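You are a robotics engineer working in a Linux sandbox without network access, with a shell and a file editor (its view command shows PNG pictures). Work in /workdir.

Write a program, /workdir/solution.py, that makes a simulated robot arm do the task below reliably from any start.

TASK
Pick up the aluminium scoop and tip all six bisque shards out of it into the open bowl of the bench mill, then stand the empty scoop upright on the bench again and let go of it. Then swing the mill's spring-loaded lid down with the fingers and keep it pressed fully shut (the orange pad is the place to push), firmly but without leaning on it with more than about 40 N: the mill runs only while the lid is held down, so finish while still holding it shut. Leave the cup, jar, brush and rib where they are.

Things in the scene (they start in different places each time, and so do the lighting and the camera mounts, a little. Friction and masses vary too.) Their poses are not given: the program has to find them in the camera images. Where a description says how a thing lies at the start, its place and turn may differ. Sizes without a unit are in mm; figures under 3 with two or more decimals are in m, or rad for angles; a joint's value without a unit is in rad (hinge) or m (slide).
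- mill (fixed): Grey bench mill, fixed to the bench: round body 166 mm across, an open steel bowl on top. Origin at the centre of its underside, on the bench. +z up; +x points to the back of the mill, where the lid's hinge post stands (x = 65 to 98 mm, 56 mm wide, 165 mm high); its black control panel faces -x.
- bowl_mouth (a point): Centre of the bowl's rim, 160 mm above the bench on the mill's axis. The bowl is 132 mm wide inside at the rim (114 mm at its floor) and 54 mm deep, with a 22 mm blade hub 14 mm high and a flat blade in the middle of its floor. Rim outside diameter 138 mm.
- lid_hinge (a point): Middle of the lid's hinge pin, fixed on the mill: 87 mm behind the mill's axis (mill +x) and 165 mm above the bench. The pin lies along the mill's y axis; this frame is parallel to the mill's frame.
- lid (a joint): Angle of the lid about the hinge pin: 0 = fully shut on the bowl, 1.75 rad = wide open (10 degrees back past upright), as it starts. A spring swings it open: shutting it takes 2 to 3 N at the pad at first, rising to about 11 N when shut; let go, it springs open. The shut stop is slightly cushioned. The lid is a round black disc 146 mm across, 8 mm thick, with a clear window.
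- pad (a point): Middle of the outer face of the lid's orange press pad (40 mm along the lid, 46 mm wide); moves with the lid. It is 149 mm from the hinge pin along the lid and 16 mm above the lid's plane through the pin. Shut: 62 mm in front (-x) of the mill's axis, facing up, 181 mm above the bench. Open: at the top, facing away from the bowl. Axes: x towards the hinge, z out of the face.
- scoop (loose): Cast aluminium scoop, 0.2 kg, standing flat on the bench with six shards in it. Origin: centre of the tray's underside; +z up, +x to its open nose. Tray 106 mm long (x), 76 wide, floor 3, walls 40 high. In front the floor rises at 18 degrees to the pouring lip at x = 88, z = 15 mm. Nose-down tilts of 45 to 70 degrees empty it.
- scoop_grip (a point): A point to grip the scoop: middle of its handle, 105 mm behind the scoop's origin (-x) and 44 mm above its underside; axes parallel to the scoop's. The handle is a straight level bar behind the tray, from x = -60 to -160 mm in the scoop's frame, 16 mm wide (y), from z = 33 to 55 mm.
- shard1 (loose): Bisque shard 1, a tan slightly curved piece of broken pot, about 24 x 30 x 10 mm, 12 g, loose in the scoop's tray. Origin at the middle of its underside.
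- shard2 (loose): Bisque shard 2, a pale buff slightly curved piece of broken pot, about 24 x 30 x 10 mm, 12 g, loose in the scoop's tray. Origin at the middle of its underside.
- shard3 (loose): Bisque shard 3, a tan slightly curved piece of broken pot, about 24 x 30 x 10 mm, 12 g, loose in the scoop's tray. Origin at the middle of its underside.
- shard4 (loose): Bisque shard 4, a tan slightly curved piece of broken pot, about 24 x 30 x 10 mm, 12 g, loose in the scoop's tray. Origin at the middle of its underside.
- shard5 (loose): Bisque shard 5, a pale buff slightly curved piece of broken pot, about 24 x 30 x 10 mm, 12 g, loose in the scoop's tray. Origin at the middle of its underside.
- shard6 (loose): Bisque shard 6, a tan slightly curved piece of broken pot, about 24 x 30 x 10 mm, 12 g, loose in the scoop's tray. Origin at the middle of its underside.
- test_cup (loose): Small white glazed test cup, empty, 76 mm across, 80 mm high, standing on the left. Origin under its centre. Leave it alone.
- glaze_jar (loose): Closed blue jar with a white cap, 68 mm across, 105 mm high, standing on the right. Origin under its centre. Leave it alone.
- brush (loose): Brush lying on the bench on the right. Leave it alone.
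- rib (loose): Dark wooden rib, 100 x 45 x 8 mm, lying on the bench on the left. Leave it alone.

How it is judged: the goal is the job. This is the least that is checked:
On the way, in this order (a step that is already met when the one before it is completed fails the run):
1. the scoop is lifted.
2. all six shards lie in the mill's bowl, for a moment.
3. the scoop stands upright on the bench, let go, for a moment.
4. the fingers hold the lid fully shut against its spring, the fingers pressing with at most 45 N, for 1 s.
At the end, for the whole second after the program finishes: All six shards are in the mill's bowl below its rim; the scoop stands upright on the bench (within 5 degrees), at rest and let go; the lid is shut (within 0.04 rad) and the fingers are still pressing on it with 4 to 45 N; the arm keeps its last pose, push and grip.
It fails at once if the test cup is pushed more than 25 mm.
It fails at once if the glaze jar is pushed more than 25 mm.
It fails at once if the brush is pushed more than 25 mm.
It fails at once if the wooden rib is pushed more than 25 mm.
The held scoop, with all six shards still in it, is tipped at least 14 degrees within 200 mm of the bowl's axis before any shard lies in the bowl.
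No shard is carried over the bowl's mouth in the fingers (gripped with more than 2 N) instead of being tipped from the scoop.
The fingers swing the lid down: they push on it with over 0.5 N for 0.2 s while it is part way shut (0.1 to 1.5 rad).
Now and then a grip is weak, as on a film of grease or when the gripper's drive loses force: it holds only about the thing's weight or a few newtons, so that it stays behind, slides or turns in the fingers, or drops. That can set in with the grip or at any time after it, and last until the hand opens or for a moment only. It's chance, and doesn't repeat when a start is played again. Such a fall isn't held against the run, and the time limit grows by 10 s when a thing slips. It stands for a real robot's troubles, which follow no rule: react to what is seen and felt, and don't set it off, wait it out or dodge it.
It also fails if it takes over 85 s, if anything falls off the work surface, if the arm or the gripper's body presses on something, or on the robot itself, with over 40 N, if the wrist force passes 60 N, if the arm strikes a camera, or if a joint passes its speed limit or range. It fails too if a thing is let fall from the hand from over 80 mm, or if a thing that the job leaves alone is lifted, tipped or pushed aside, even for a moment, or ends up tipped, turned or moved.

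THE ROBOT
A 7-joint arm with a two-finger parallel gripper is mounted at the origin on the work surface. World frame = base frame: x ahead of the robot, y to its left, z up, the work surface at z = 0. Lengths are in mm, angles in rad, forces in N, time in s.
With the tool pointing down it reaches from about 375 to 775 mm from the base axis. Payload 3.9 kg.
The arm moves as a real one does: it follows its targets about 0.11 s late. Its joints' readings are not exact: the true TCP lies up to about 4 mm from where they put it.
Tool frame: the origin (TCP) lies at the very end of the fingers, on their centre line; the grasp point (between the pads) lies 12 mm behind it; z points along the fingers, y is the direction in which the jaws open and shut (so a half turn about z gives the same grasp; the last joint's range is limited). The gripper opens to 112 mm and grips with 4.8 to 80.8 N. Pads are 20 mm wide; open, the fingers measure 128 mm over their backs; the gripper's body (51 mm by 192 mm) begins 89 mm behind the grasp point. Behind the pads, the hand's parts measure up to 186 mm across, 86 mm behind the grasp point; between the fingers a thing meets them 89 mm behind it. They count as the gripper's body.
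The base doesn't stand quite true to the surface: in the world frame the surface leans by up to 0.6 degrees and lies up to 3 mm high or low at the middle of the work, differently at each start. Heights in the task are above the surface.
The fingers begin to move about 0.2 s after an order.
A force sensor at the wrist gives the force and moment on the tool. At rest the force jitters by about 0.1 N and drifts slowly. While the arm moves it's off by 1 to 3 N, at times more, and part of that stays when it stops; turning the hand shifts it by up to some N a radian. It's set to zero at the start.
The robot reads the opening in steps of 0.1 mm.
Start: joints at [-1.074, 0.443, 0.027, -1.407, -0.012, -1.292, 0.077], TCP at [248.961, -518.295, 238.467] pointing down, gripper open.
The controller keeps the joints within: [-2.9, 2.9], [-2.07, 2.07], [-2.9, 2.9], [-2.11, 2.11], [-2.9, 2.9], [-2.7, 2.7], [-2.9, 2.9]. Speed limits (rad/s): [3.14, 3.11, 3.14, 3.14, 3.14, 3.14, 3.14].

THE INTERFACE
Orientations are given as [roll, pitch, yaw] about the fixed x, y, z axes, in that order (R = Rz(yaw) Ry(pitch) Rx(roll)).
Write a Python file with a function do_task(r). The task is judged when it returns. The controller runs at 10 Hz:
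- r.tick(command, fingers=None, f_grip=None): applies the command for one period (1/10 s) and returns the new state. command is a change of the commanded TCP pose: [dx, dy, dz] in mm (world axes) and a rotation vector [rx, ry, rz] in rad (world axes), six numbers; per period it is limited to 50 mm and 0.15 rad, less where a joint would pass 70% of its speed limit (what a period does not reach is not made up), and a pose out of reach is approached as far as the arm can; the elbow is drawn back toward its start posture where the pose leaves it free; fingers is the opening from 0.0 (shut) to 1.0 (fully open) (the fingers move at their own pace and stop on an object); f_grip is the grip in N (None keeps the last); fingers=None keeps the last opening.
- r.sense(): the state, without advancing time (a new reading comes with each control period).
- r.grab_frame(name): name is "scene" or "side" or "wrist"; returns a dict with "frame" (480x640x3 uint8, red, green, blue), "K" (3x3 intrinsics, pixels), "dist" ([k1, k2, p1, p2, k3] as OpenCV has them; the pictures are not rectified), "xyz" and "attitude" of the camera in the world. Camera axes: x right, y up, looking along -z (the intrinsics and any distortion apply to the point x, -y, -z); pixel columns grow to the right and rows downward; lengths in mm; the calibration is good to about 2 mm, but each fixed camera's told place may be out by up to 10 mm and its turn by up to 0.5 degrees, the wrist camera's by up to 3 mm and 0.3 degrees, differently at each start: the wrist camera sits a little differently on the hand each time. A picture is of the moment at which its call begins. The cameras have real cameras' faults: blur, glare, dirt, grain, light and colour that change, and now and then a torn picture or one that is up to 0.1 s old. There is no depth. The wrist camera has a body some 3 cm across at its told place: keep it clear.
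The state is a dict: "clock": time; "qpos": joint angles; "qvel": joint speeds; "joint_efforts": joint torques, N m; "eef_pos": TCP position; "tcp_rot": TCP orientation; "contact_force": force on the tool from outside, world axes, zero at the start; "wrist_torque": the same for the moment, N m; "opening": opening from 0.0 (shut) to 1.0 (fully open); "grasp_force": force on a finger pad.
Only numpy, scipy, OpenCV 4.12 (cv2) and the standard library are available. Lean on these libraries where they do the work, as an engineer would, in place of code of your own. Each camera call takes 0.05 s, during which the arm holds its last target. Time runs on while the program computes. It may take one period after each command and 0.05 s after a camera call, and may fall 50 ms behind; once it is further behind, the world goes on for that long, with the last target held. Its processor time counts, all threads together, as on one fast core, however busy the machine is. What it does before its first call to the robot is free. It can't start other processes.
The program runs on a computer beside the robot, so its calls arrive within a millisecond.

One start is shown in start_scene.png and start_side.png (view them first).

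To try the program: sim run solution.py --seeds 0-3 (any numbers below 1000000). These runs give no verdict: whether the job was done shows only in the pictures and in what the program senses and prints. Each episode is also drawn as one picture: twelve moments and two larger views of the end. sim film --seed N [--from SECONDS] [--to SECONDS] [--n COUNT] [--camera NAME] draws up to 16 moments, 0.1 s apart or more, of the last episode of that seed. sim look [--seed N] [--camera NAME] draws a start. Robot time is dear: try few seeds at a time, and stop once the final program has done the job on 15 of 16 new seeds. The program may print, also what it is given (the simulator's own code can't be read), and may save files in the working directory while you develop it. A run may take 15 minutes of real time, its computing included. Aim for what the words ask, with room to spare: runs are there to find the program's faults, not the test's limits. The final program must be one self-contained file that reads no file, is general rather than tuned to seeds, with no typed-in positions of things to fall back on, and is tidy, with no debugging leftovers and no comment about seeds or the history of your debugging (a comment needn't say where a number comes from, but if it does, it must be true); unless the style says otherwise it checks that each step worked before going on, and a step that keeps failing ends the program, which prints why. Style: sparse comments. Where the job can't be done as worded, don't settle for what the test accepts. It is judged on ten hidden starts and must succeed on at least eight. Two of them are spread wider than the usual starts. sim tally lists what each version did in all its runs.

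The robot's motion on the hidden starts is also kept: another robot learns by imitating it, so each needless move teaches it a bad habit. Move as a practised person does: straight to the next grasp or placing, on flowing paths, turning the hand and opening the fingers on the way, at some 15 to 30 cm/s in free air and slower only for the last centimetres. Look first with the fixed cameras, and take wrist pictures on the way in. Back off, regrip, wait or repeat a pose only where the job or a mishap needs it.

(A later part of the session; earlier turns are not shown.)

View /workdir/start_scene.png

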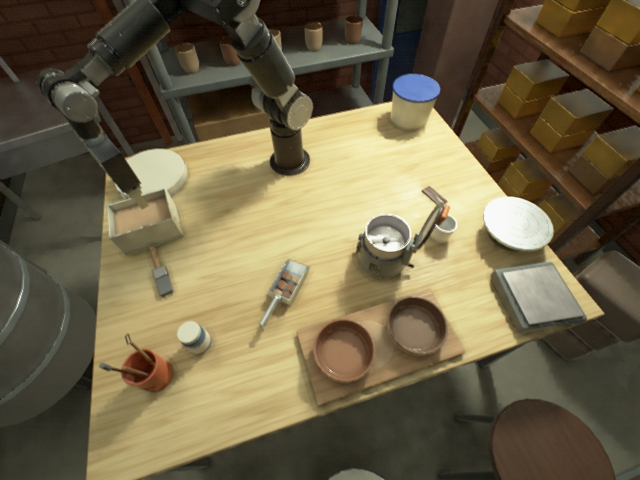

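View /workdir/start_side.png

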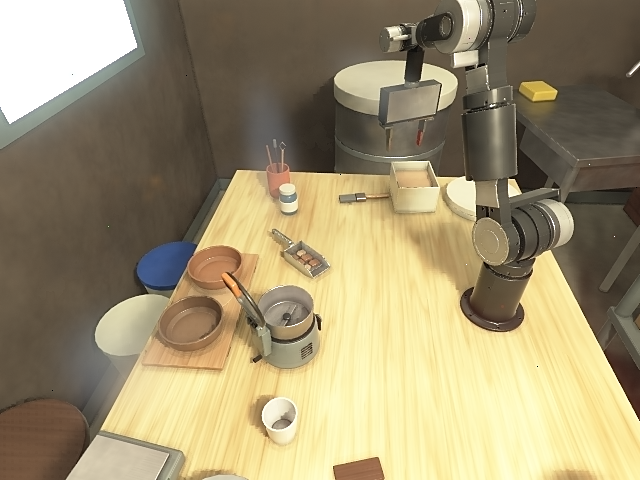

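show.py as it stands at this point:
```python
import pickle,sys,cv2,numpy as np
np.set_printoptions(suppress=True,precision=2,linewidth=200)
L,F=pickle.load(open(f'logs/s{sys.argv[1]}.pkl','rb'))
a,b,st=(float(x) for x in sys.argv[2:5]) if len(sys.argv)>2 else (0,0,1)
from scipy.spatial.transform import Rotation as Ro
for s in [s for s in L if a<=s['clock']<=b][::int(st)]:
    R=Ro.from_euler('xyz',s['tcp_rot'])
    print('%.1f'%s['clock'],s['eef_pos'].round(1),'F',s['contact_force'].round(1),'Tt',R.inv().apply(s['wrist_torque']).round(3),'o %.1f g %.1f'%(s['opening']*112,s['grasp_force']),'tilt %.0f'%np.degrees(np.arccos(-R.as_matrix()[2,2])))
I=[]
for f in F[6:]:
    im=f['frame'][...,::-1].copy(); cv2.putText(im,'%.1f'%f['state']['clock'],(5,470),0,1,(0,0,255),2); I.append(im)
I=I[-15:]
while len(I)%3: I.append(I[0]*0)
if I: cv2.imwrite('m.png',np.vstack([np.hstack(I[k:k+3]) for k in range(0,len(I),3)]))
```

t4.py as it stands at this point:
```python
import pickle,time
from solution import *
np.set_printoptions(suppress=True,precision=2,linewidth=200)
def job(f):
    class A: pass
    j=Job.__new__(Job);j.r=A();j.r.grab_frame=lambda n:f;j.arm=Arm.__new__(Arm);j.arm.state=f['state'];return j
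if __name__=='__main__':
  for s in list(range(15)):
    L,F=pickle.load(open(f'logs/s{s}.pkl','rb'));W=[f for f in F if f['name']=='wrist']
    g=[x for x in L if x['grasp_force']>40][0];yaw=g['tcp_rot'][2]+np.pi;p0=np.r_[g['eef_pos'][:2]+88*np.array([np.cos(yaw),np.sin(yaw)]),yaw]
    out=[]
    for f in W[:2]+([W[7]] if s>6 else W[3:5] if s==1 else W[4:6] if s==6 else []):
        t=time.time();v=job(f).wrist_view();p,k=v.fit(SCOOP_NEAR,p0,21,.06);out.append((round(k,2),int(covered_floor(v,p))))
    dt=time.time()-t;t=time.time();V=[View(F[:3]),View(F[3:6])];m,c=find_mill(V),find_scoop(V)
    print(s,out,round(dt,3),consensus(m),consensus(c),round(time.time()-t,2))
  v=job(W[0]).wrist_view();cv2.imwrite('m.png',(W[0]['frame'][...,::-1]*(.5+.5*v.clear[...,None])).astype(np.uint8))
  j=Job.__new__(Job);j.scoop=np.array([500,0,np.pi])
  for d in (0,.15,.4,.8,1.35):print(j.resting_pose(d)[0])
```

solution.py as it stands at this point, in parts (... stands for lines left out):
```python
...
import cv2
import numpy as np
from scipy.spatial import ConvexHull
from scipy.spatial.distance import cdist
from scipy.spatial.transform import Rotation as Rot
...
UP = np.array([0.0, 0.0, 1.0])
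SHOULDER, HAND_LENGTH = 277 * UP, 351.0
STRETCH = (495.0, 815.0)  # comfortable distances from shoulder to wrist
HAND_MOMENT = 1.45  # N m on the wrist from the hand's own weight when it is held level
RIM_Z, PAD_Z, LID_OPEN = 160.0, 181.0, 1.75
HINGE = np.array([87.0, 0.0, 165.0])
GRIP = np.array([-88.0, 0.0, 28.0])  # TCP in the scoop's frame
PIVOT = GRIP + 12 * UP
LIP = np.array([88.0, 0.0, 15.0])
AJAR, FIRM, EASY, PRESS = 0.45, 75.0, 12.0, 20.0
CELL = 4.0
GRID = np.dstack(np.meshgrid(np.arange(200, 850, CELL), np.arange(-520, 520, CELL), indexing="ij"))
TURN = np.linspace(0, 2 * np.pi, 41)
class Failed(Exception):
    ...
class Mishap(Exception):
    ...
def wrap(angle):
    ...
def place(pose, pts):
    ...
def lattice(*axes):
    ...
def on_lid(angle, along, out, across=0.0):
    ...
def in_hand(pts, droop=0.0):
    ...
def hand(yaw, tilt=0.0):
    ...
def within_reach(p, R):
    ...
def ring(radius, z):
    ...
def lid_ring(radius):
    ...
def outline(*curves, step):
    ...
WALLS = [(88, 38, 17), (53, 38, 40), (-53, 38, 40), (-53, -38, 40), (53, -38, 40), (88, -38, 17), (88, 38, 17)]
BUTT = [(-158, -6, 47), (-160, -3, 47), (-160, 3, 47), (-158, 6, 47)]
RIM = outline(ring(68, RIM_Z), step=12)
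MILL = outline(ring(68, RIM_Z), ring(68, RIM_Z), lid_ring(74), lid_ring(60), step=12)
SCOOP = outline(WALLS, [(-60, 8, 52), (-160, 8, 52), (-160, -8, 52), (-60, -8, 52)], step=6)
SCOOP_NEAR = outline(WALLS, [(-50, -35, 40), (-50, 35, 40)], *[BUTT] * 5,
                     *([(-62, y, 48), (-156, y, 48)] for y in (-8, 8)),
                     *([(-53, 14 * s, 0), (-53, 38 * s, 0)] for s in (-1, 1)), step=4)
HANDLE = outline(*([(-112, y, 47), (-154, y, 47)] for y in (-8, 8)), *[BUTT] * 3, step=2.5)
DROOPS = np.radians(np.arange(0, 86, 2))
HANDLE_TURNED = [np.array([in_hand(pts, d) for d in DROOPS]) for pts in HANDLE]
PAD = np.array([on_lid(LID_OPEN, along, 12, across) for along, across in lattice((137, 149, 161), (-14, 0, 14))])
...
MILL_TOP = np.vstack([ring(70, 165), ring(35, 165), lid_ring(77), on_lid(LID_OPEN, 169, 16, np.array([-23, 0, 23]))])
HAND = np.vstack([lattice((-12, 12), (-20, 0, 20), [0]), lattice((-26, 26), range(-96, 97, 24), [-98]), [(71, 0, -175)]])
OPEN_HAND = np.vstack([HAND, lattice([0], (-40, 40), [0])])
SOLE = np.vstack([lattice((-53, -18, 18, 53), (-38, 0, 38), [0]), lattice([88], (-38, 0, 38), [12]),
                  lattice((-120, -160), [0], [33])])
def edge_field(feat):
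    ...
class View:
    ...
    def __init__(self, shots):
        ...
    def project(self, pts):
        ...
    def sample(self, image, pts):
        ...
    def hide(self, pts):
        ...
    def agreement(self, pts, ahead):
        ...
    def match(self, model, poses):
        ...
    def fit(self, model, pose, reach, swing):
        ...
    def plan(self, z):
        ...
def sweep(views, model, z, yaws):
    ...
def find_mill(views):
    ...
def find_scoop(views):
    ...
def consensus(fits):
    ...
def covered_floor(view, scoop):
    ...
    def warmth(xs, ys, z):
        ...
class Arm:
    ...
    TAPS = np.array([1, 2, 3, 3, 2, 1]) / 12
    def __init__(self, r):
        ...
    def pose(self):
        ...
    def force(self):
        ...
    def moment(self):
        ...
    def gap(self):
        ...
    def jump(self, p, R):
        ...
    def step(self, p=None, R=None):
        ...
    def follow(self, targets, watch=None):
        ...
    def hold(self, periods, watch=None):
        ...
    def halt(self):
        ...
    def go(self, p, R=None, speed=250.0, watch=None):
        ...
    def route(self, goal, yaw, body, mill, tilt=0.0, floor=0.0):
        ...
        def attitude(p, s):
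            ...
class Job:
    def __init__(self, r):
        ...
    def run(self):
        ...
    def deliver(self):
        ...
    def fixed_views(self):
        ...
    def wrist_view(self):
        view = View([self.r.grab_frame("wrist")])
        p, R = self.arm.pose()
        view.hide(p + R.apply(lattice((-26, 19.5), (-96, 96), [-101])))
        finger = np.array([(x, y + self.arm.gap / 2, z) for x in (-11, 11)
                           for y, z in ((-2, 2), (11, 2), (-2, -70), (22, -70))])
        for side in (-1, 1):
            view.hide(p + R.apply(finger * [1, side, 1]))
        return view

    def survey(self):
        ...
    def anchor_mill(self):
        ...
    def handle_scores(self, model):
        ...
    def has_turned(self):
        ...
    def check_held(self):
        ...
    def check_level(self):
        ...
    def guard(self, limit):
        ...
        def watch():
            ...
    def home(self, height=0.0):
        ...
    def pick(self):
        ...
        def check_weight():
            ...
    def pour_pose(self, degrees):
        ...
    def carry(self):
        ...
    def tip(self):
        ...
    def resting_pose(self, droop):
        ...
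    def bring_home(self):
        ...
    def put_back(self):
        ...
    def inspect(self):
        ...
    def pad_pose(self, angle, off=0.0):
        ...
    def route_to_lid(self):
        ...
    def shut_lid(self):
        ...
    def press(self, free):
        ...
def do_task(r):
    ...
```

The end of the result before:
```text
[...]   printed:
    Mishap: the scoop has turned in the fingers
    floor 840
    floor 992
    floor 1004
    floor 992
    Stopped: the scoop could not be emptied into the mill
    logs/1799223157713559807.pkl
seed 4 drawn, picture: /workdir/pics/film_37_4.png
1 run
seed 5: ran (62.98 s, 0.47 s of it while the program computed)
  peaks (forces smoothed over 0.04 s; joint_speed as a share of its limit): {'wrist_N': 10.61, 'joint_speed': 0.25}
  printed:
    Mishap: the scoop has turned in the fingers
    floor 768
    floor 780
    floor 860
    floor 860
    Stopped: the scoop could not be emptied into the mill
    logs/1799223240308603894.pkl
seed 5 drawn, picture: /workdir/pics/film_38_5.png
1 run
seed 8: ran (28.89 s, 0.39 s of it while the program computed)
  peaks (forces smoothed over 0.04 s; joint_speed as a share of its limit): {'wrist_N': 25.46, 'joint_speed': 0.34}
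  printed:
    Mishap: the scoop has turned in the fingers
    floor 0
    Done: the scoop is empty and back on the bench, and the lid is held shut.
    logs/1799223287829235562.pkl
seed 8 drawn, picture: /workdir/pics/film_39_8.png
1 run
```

```bash
cd /workdir; python3 show.py 4 6 13 1 | cut -c1-120; cp m.png m2.png; python3 show.py 5 8 10.5 1; sim film --seed 4 --from 6.4 --to 12.4 --n 16 --camera side; python3 - <<'E'
import pickle,cv2,numpy as np
rows=[]
for s in (4,5):
    L,F=pickle.load(open(f'logs/s{s}.pkl','rb'));W=[f for f in F if f['name']=='wrist']
    print([round(f['state']['clock'],1) for f in W])
    rows.append(np.hstack([cv2.resize(f['frame'][...,::-1],None,fx=.5,fy=.5) for f in W[5:11]]))
    rows.append(np.hstack([cv2.resize(f['frame'][...,::-1],None,fx=.5,fy=.5) for f in W[11:17]]))
cv2.imwrite('m.png',np.vstack(rows))
E
```

View /workdir/m.png

View /workdir/pics/film_37_4.png

View /workdir/pics/film_38_5.png

```text
6.0 [ 546.1 -150.1  175.4] F [ 0.6 -1.1 -1.8] Tt [-0.03  0.23 -0.01] o 15.5 g 74.6 tilt 0
6.1 [ 551.5 -126.3  182.1] F [ 0.2 -0.7 -3.2] Tt [-0.03  0.21 -0.01] o 15.5 g 74.6 tilt 0
6.2 [ 556.9 -102.6  188.7] F [ 1.1 -0.  -2.7] Tt [-0.03  0.2  -0.02] o 15.5 g 74.6 tilt 1
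6.3 [562.8 -78.5 195.3] F [-0.2 -0.8 -2.7] Tt [-0.01  0.18 -0.01] o 15.5 g 74.6 tilt 1
6.4 [568.6 -54.4 202. ] F [ 1.1 -0.6 -3.2] Tt [-0.    0.18  0.01] o 15.5 g 74.6 tilt 1
6.5 [574.3 -30.1 208.8] F [ 0.6  1.1 -2.2] Tt [-0.01 -0.15 -0.01] o 15.9 g 4.8 tilt 2
6.7 [581.3  -1.7 218. ] F [ 0.6 -2.  -2.8] Tt [-0.09  0.19  0.01] o 15.9 g 4.8 tilt 2
6.9 [586.8  20.2 226. ] F [ 0.4  0.7 -1.7] Tt [ 0.03 -0.17 -0.01] o 15.9 g 4.8 tilt 3
7.0 [586.7  19.6 224.4] F [ 0.8 -0.4 -1.8] Tt [-0.03 -0.1   0.  ] o 15.9 g 4.8 tilt 3
7.1 [586.8  19.7 222.2] F [ 0.4 -0.7 -2.1] Tt [-0.03 -0.08 -0.01] o 15.9 g 4.8 tilt 3
7.2 [587.   20.6 221.6] F [ 0.5 -0.2 -2. ] Tt [ 0.01 -0.13  0.01] o 15.9 g 4.8 tilt 3
7.3 [587.2  20.4 221.7] F [ 1.  -0.2 -1.7] Tt [ 0.05 -0.1  -0.01] o 15.9 g 4.8 tilt 3
7.4 [586.9  19.3 223.4] F [ 0.4  0.1 -2.3] Tt [ 0.01 -0.12  0.01] o 15.9 g 4.8 tilt 3
7.5 [586.3  18.3 227.5] F [-0.  -0.5 -3.3] Tt [ 0.   -0.11  0.01] o 15.9 g 4.8 tilt 3
7.6 [585.3  18.2 238.6] F [ 0.4  0.2 -2.1] Tt [ 0.05 -0.13  0.01] o 15.9 g 4.8 tilt 3
7.7 [582.9  18.4 255.2] F [ 1.2  0.3 -1.2] Tt [ 0.09 -0.11  0.01] o 15.9 g 4.8 tilt 3
7.8 [576.9  16.4 271.5] F [ 1.7  0.2 -1.8] Tt [ 0.15 -0.11 -0.  ] o 15.9 g 4.8 tilt 3
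7.9 [567.5   8.9 286.1] F [ 2.5  2.  -0.5] Tt [ 0.19 -0.07 -0.  ] o 15.9 g 4.8 tilt 2
8.0 [552.2  -3.1 294.7] F [ 0.5  0.2 -0.3] Tt [ 0.04 -0.06 -0.01] o 15.9 g 4.8 tilt 2
8.1 [531.5 -16.5 297.5] F [ 1.1 -0.5 -2.4] Tt [ 0.03 -0.03 -0.  ] o 15.9 g 4.8 tilt 1
8.2 [509.4 -30.4 298. ] F [ 0.6 -0.8 -1.7] Tt [ 0.   -0.07 -0.02] o 15.9 g 4.8 tilt 1
8.3 [488.6 -44.4 298. ] F [ 1.1  0.2 -1.7] Tt [-0.03 -0.04 -0.01] o 15.9 g 4.8 tilt 1
8.4 [469.5 -57.1 296.6] F [-1.5 -0.8 -1.7] Tt [-0.06 -0.02  0.01] o 15.9 g 4.8 tilt 0
8.5 [454.  -67.4 292.1] F [-1.7 -1.2 -1.6] Tt [-0.1  -0.02 -0.  ] o 15.9 g 4.8 tilt 0
8.6 [443.5 -74.5 283.2] F [-0.1 -1.5 -1.3] Tt [-0.1  -0.03 -0.01] o 15.9 g 4.8 tilt 0
8.7 [438.  -78.1 270.3] F [-0.1 -0.2 -1.7] Tt [-0.07 -0.02  0.  ] o 15.9 g 4.8 tilt 0
8.8 [436.2 -79.5 256.3] F [ 0.3 -0.2 -1.3] Tt [-0.04 -0.03 -0.01] o 15.9 g 4.8 tilt 0
8.9 [436.  -80.4 239. ] F [ 0.7  0.1 -2.2] Tt [-0.02 -0.04 -0.  ] o 15.9 g 4.8 tilt 1
9.0 [436.  -81.  221.2] F [ 1.1 -0.7 -2.4] Tt [-0.03 -0.03 -0.01] o 15.9 g 4.8 tilt 1
9.1 [435.9 -81.6 204.9] F [ 0.8 -1.4 -1.3] Tt [-0.01 -0.04 -0.01] o 15.9 g 4.8 tilt 0
9.2 [436.  -82.  191.5] F [ 0.6 -0.7 -1.7] Tt [-0.04 -0.05  0.01] o 15.9 g 4.8 tilt 0
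9.3 [436.9 -82.3 180.8] F [ 0.6 -0.3 -2. ] Tt [-0.03 -0.04 -0.01] o 15.9 g 4.8 tilt 0
9.4 [438.7 -83.  172.7] F [ 1.1  0.5 -1.8] Tt [ 0.07 -0.05  0.  ] o 15.9 g 4.8 tilt 0
9.5 [440.9 -87.2 166.8] F [2.  1.4 8.9] Tt [ 0.52 -0.19 -0.01] o 15.9 g 4.8 tilt 0
9.6 [447.2 -95.  164. ] F [2.4 0.7 9.4] Tt [ 0.54 -0.01 -0.01] o 15.9 g 4.8 tilt 0
9.7 [ 454.5 -104.6  161.3] F [ 2.6  0.6 10. ] Tt [0.53 0.15 0.01] o 15.9 g 4.8 tilt 0
9.8 [ 462.4 -115.   157.7] F [ 3.6 -0.5 12.8] Tt [0.7  0.27 0.02] o 15.9 g 7.2 tilt 0
9.9 [ 471.5 -126.2  154.4] F [ 5.7 -2.6 23.1] Tt [0.76 0.81 0.07] o 15.9 g 13.8 tilt 1
10.0 [ 480.7 -137.8  150.4] F [ 8.3 -5.2 27.5] Tt [0.86 1.66 0.06] o 16.1 g 16.4 tilt 1
10.1 [ 488.2 -148.8  144.8] F [ 6.1 -3.5 10.1] Tt [0.4  1.02 0.03] o 16.1 g 10.1 tilt 1
10.2 [ 487.1 -155.7  133.4] F [0.3 0.2 0.9] Tt [-0.09 -0.01  0.01] o 15.9 g 6.0 tilt 0
10.3 [ 493.4 -163.   124. ] F [ 0.7 -1.3 -0.7] Tt [-0.14  0.1  -0.04] o 16.1 g 5.1 tilt 0
10.4 [ 500.3 -170.   114.7] F [ 0.2 -0.6 -0.4] Tt [-0.17  0.04 -0.06] o 16.1 g 5.2 tilt 0
10.5 [ 506.3 -176.8  104.9] F [ 0.5 -1.2 -1.3] Tt [-0.19  0.03 -0.06] o 16.1 g 4.9 tilt 0
10.6 [ 511.6 -183.    94.7] F [ 0.3 -0.9 -0.4] Tt [-0.16  0.01 -0.06] o 16.1 g 4.8 tilt 0
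10.7 [ 516.3 -188.6   84.2] F [ 0.7 -1.8 -0.7] Tt [-0.18  0.01 -0.07] o 16.1 g 4.8 tilt 0
10.8 [ 520.4 -193.4   73.7] F [ 0.4 -1.1 -1.2] Tt [-0.18 -0.   -0.07] o 16.1 g 4.8 tilt 0
10.9 [ 523.8 -197.8   64. ] F [ 0.7 -1.1 -0.4] Tt [-0.17  0.07 -0.07] o 16.1 g 4.8 tilt 0
11.0 [ 526.5 -201.6   55.4] F [ 0.9 -0.9  0.4] Tt [-0.16  0.09 -0.07] o 16.1 g 4.8 tilt 0
11.1 [ 528.3 -204.2   47.9] F [ 0.3 -1.3  0.1] Tt [-0.15  0.07 -0.05] o 15.9 g 4.8 tilt 0
11.2 [ 529.7 -206.    41.7] F [ 0.6 -0.9 -0.2] Tt [-0.11  0.08 -0.03] o 15.9 g 4.8 tilt 0
11.3 [ 531.1 -207.6   37.1] F [ 0.8 -2.3  7.1] Tt [-0.23  0.39  0.01] o 16.1 g 4.8 tilt 0
11.4 [ 532.8 -209.7   34.3] F [ 1.7 -3.1  7.5] Tt [-0.21  0.63  0.01] o 16.1 g 4.8 tilt 0
11.5 [ 533.6 -210.7   32. ] F [ 2.4 -3.4  7.4] Tt [-0.2   0.78 -0.02] o 16.1 g 4.8 tilt 0
11.6 [ 534.2 -211.4   31.1] F [ 2.  -4.  10.9] Tt [-0.36  0.75 -0.02] o 15.9 g 12.0 tilt 0
11.7 [ 534.4 -211.7   30.8] F [ 2.3 -3.9 11. ] Tt [-0.37  0.74 -0.01] o 15.9 g 12.0 tilt 0
11.8 [ 534.4 -210.5   29.9] F [ 1.5 -0.8  0.4] Tt [ 0.04  0.08 -0.01] o 23.7 g 0.0 tilt 0
11.9 [ 534.4 -209.9   29.3] F [ 0.8 -0.6  0.3] Tt [ 0.02  0.04 -0.01] o 35.6 g 0.0 tilt 0
12.0 [ 534.5 -209.7   29.3] F [ 0.7 -0.6  0.2] Tt [-0.01  0.03  0.  ] o 47.1 g 0.0 tilt 0
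12.1 [ 533.6 -209.3   29.3] F [ 1.1 -0.7 -0.2] Tt [0.01 0.05 0.01] o 50.1 g 0.0 tilt 0
12.2 [ 529.8 -208.4   31.5] F [ 0.6 -0.5 -1.2] Tt [0.02 0.03 0.  ] o 50.3 g 0.0 tilt 0
12.3 [ 528.  -207.9   42. ] F [-0.3  0.  -0.4] Tt [-0.03  0.   -0.  ] o 50.3 g 0.0 tilt 1
12.4 [ 529.7 -208.7   59.8] F [ 0.4 -1.1 -0.4] Tt [0.01 0.04 0.01] o 50.3 g 0.0 tilt 0
12.5 [ 530.3 -208.8   79.8] F [ 0.7 -1.1 -0.1] Tt [ 0.    0.03 -0.01] o 50.3 g 0.0 tilt 0
12.6 [ 530.6 -208.9  101. ] F [ 0.7 -0.1  0.1] Tt [ 0.01  0.03 -0.01] o 50.3 g 0.0 tilt 0
12.7 [ 530.7 -209.   122.4] F [0.2 0.1 0. ] Tt [ 0.    0.01 -0.01] o 50.3 g 0.0 tilt 0
12.9 [ 531.4 -209.2  147.2] F [ 0.9  0.1 -0.8] Tt [0.01 0.02 0.01] o 50.3 g 0.0 tilt 0
13.0 [ 531.  -209.3  162.4] F [ 0.5 -0.2  0.7] Tt [ 0.01  0.02 -0.01] o 50.3 g 0.0 tilt 0
8.0 [577.6 -50.2 349.3] F [ 1.   1.7 -1.9] Tt [ 0.05  0.11 -0.  ] o 15.7 g 74.3 tilt 0
8.1 [570.9 -70.1 361.3] F [ 1.7  0.4 -2.7] Tt [ 0.04  0.11 -0.01] o 15.7 g 74.3 tilt 1
8.2 [563.2 -92.8 370.6] F [ 1.5  0.8 -3.1] Tt [0.03 0.17 0.01] o 15.7 g 74.3 tilt 1
8.3 [ 555.  -116.3  377.7] F [ 1.4  1.  -2.2] Tt [0.04 0.16 0.02] o 15.7 g 74.3 tilt 1
8.4 [ 546.8 -139.5  383.2] F [ 1.6 -0.  -3.8] Tt [0.04 0.16 0.  ] o 15.7 g 74.3 tilt 1
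8.5 [ 538.6 -162.1  387.2] F [ 0.8  1.2 -2.6] Tt [ 0.03 -0.14  0.02] o 15.9 g 4.8 tilt 1
8.7 [ 528.6 -189.   390.1] F [ 2.5  2.3 -2.9] Tt [ 0.15 -0.15  0.02] o 15.7 g 75.0 tilt 2
8.9 [ 520.1 -205.3  392.1] F [-3.2  8.4  4.3] Tt [-1.09 -2.9  -0.59] o 15.7 g 75.1 tilt 2
9.0 [ 519.7 -206.   392.1] F [-3.7  8.5  4.5] Tt [-1.19 -3.01 -0.62] o 15.7 g 75.1 tilt 2
9.2 [ 519.7 -206.4  392. ] F [-3.1  8.1  4.2] Tt [-1.   -2.78 -0.56] o 15.7 g 75.0 tilt 2
9.3 [ 520.1 -205.9  391.8] F [-2.9  7.9  3.6] Tt [-1.02 -2.79 -0.57] o 15.7 g 75.0 tilt 2
9.4 [ 520.5 -205.5  392.2] F [-2.3  7.5  3. ] Tt [-0.93 -2.51 -0.53] o 15.7 g 75.0 tilt 1
9.5 [ 520.4 -205.3  393.7] F [-0.9  5.1  0.6] Tt [-0.35 -1.74 -0.28] o 15.7 g 74.9 tilt 1
9.6 [ 520.8 -207.1  400.4] F [ 1.  -0.4 -3.9] Tt [0.09 0.2  0.03] o 15.7 g 74.8 tilt 2
9.7 [ 520.7 -207.3  413.8] F [ 2.1  0.  -2.5] Tt [0.07 0.07 0.03] o 15.7 g 74.8 tilt 2
9.8 [ 520.3 -205.4  434.2] F [ 2.  -0.9 -2.7] Tt [0.04 0.06 0.02] o 15.7 g 74.8 tilt 2
9.9 [ 519.8 -203.3  458.4] F [ 0.8  0.2 -2.4] Tt [0.04 0.1  0.02] o 15.7 g 74.8 tilt 2
10.0 [ 519.7 -199.5  481.4] F [ 1.1 -0.1 -1.1] Tt [0.06 0.11 0.05] o 15.7 g 74.8 tilt 2
10.1 [ 519.3 -193.4  500.7] F [ 0.9 -0.9 -1.4] Tt [0.04 0.17 0.02] o 15.7 g 74.8 tilt 2
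10.2 [ 518.9 -183.1  514.7] F [ 0.6 -0.6 -0.5] Tt [0.03 0.22 0.02] o 15.7 g 74.8 tilt 2
10.3 [ 520.7 -165.6  519.7] F [ 0.2 -1.7 -4.7] Tt [-0.06  0.2   0.02] o 15.7 g 74.8 tilt 2
10.4 [ 522.9 -142.6  519.6] F [ 0.4  0.2 -1.7] Tt [0.07 0.04 0.04] o 15.7 g 74.8 tilt 1
10.5 [ 522.6 -120.2  515.2] F [ 1.3  0.7 -1.8] Tt [0.08 0.06 0.03] o 15.7 g 74.8 tilt 1
picture: /workdir/pics/part_5_4.png
[2.7, 2.9, 3.2, 4.5, 5.5, 6.5, 6.7, 6.7, 7.0, 12.7, 13.1, 13.3, 13.6, 14.9, 15.9, 17.3, 20.7, 22.3, 25.2, 25.7, 26.0, 26.2, 27.6, 28.5, 30.0, 33.3, 35.0, 37.8, 38.4, 38.6, 38.9, 40.2, 41.2, 42.6, 46.0, 47.6, 50.5]
[4.0, 4.2, 4.5, 5.8, 6.8, 8.5, 8.7, 8.7, 9.0, 9.0, 16.1, 16.4, 16.7, 16.9, 18.3, 19.2, 22.1, 25.4, 28.3, 31.1, 31.7, 31.9, 32.2, 33.5, 34.5, 37.3, 40.7, 43.5, 46.4, 46.9, 47.2, 47.4, 48.8, 49.7, 52.6, 55.9, 58.8, 61.6]
```

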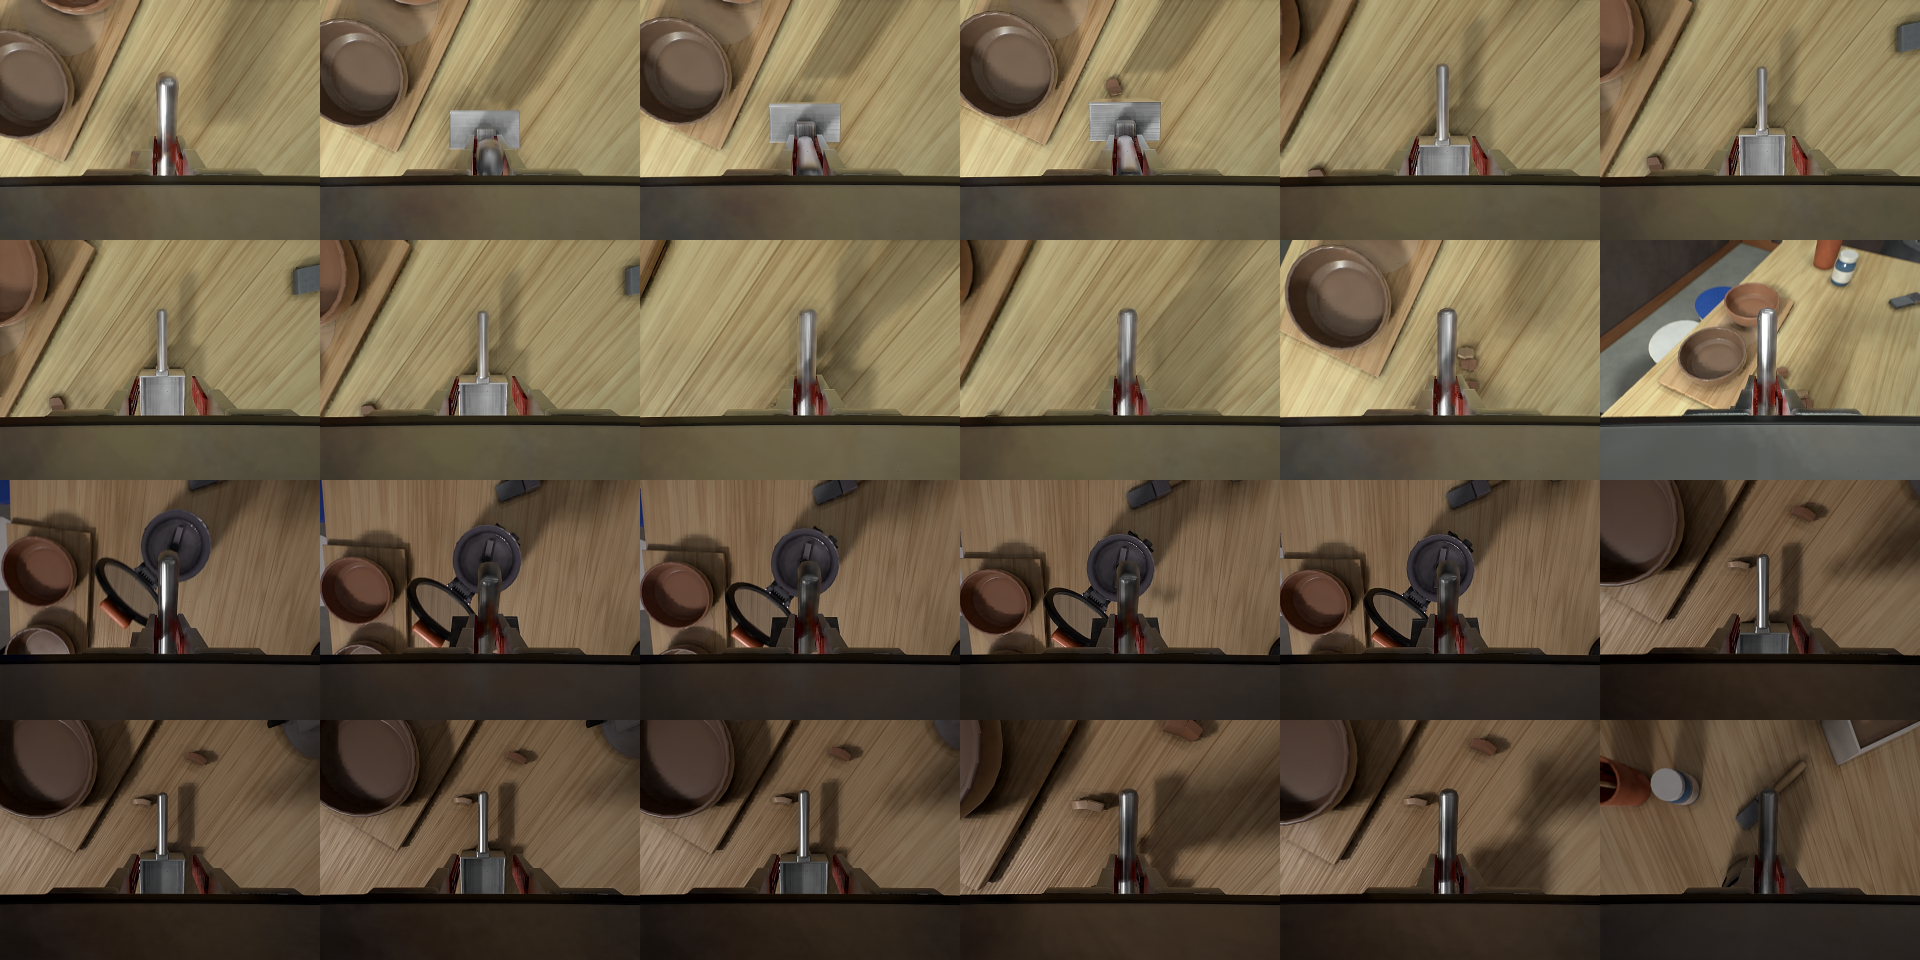

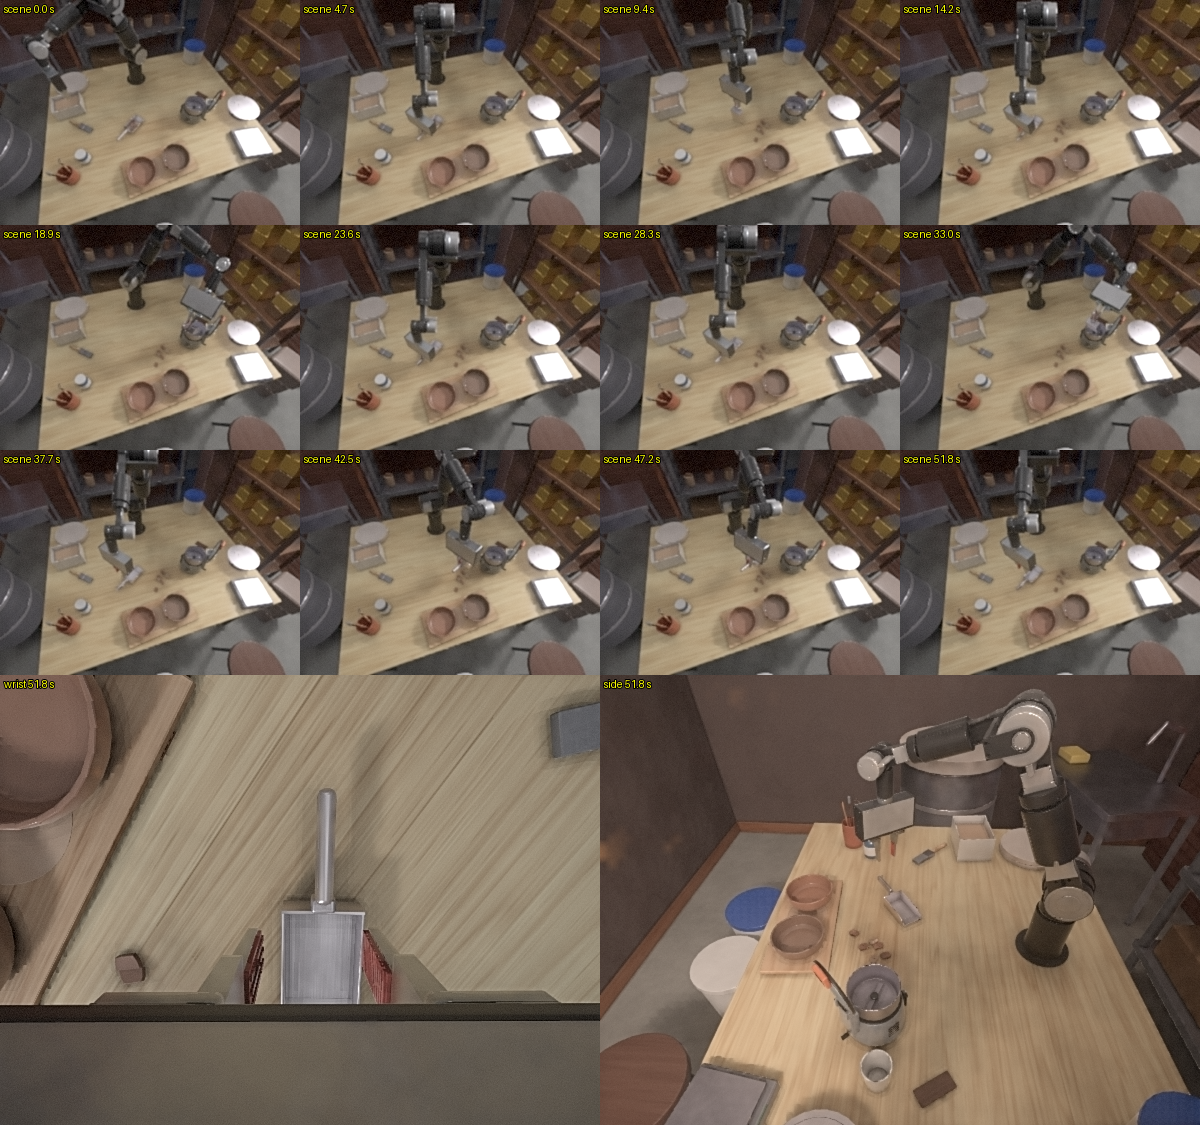

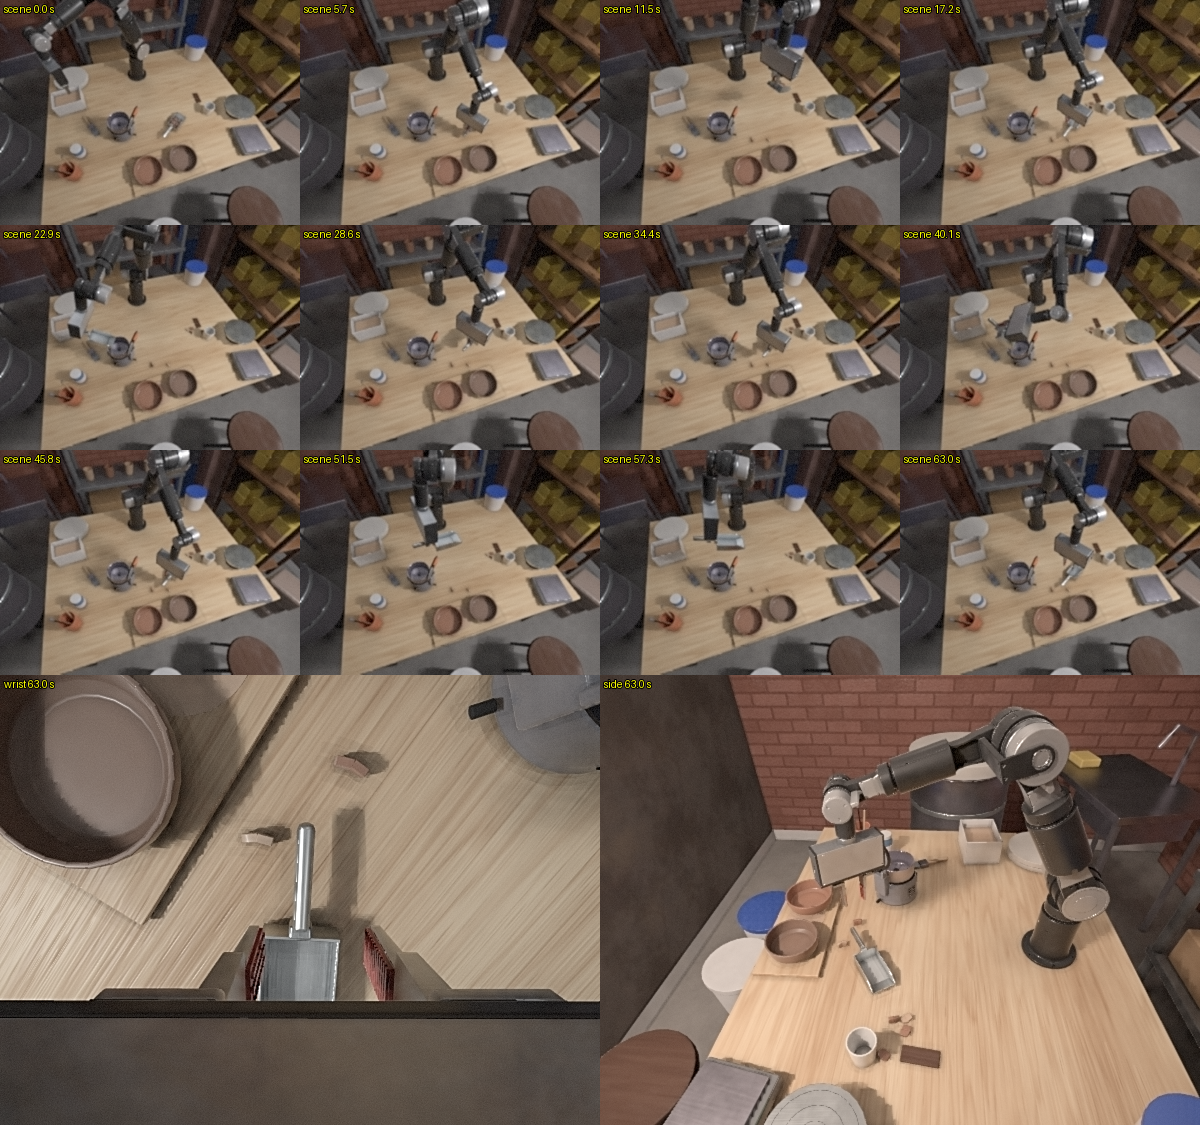

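```bash
cd /workdir; cp logs/s4.pkl logs/spill4.pkl; cp logs/s5.pkl logs/spill5.pkl; sed -i 's/lattice((-26, 19.5)/lattice((-26, 24)/' solution.py; cat > t5.py <<'E'
from t4 import *
from scipy.ndimage import median_filter
T=[]
for s,idx,c in (('spill4',(10,15,18,23),(560,-20)),('spill5',(10,11,14,15),(640,60))):
    L,F=pickle.load(open(f'logs/{s}.pkl','rb'));W=[f for f in F if f['name']=='wrist']
    for i in idx:
        f=W[i];v=job(f).wrist_view()
        rgb=f['frame'][...,::-1]
        bg=np.median(v.feat[v.clear>0],0);d=v.feat-bg
        g=lambda x:np.repeat(np.clip(x*400+100,0,255).astype(np.uint8)[...,None],3,2)
        T.append(cv2.resize(np.hstack([rgb,g(d[...,1]),g(d[...,2]),g(d[...,2]-.5*d[...,1])])[:380],None,fx=.7,fy=.7,interpolation=3))
cv2.imwrite('m.png',np.vstack(T))
E
python3 t5.py
```

View /workdir/m.png

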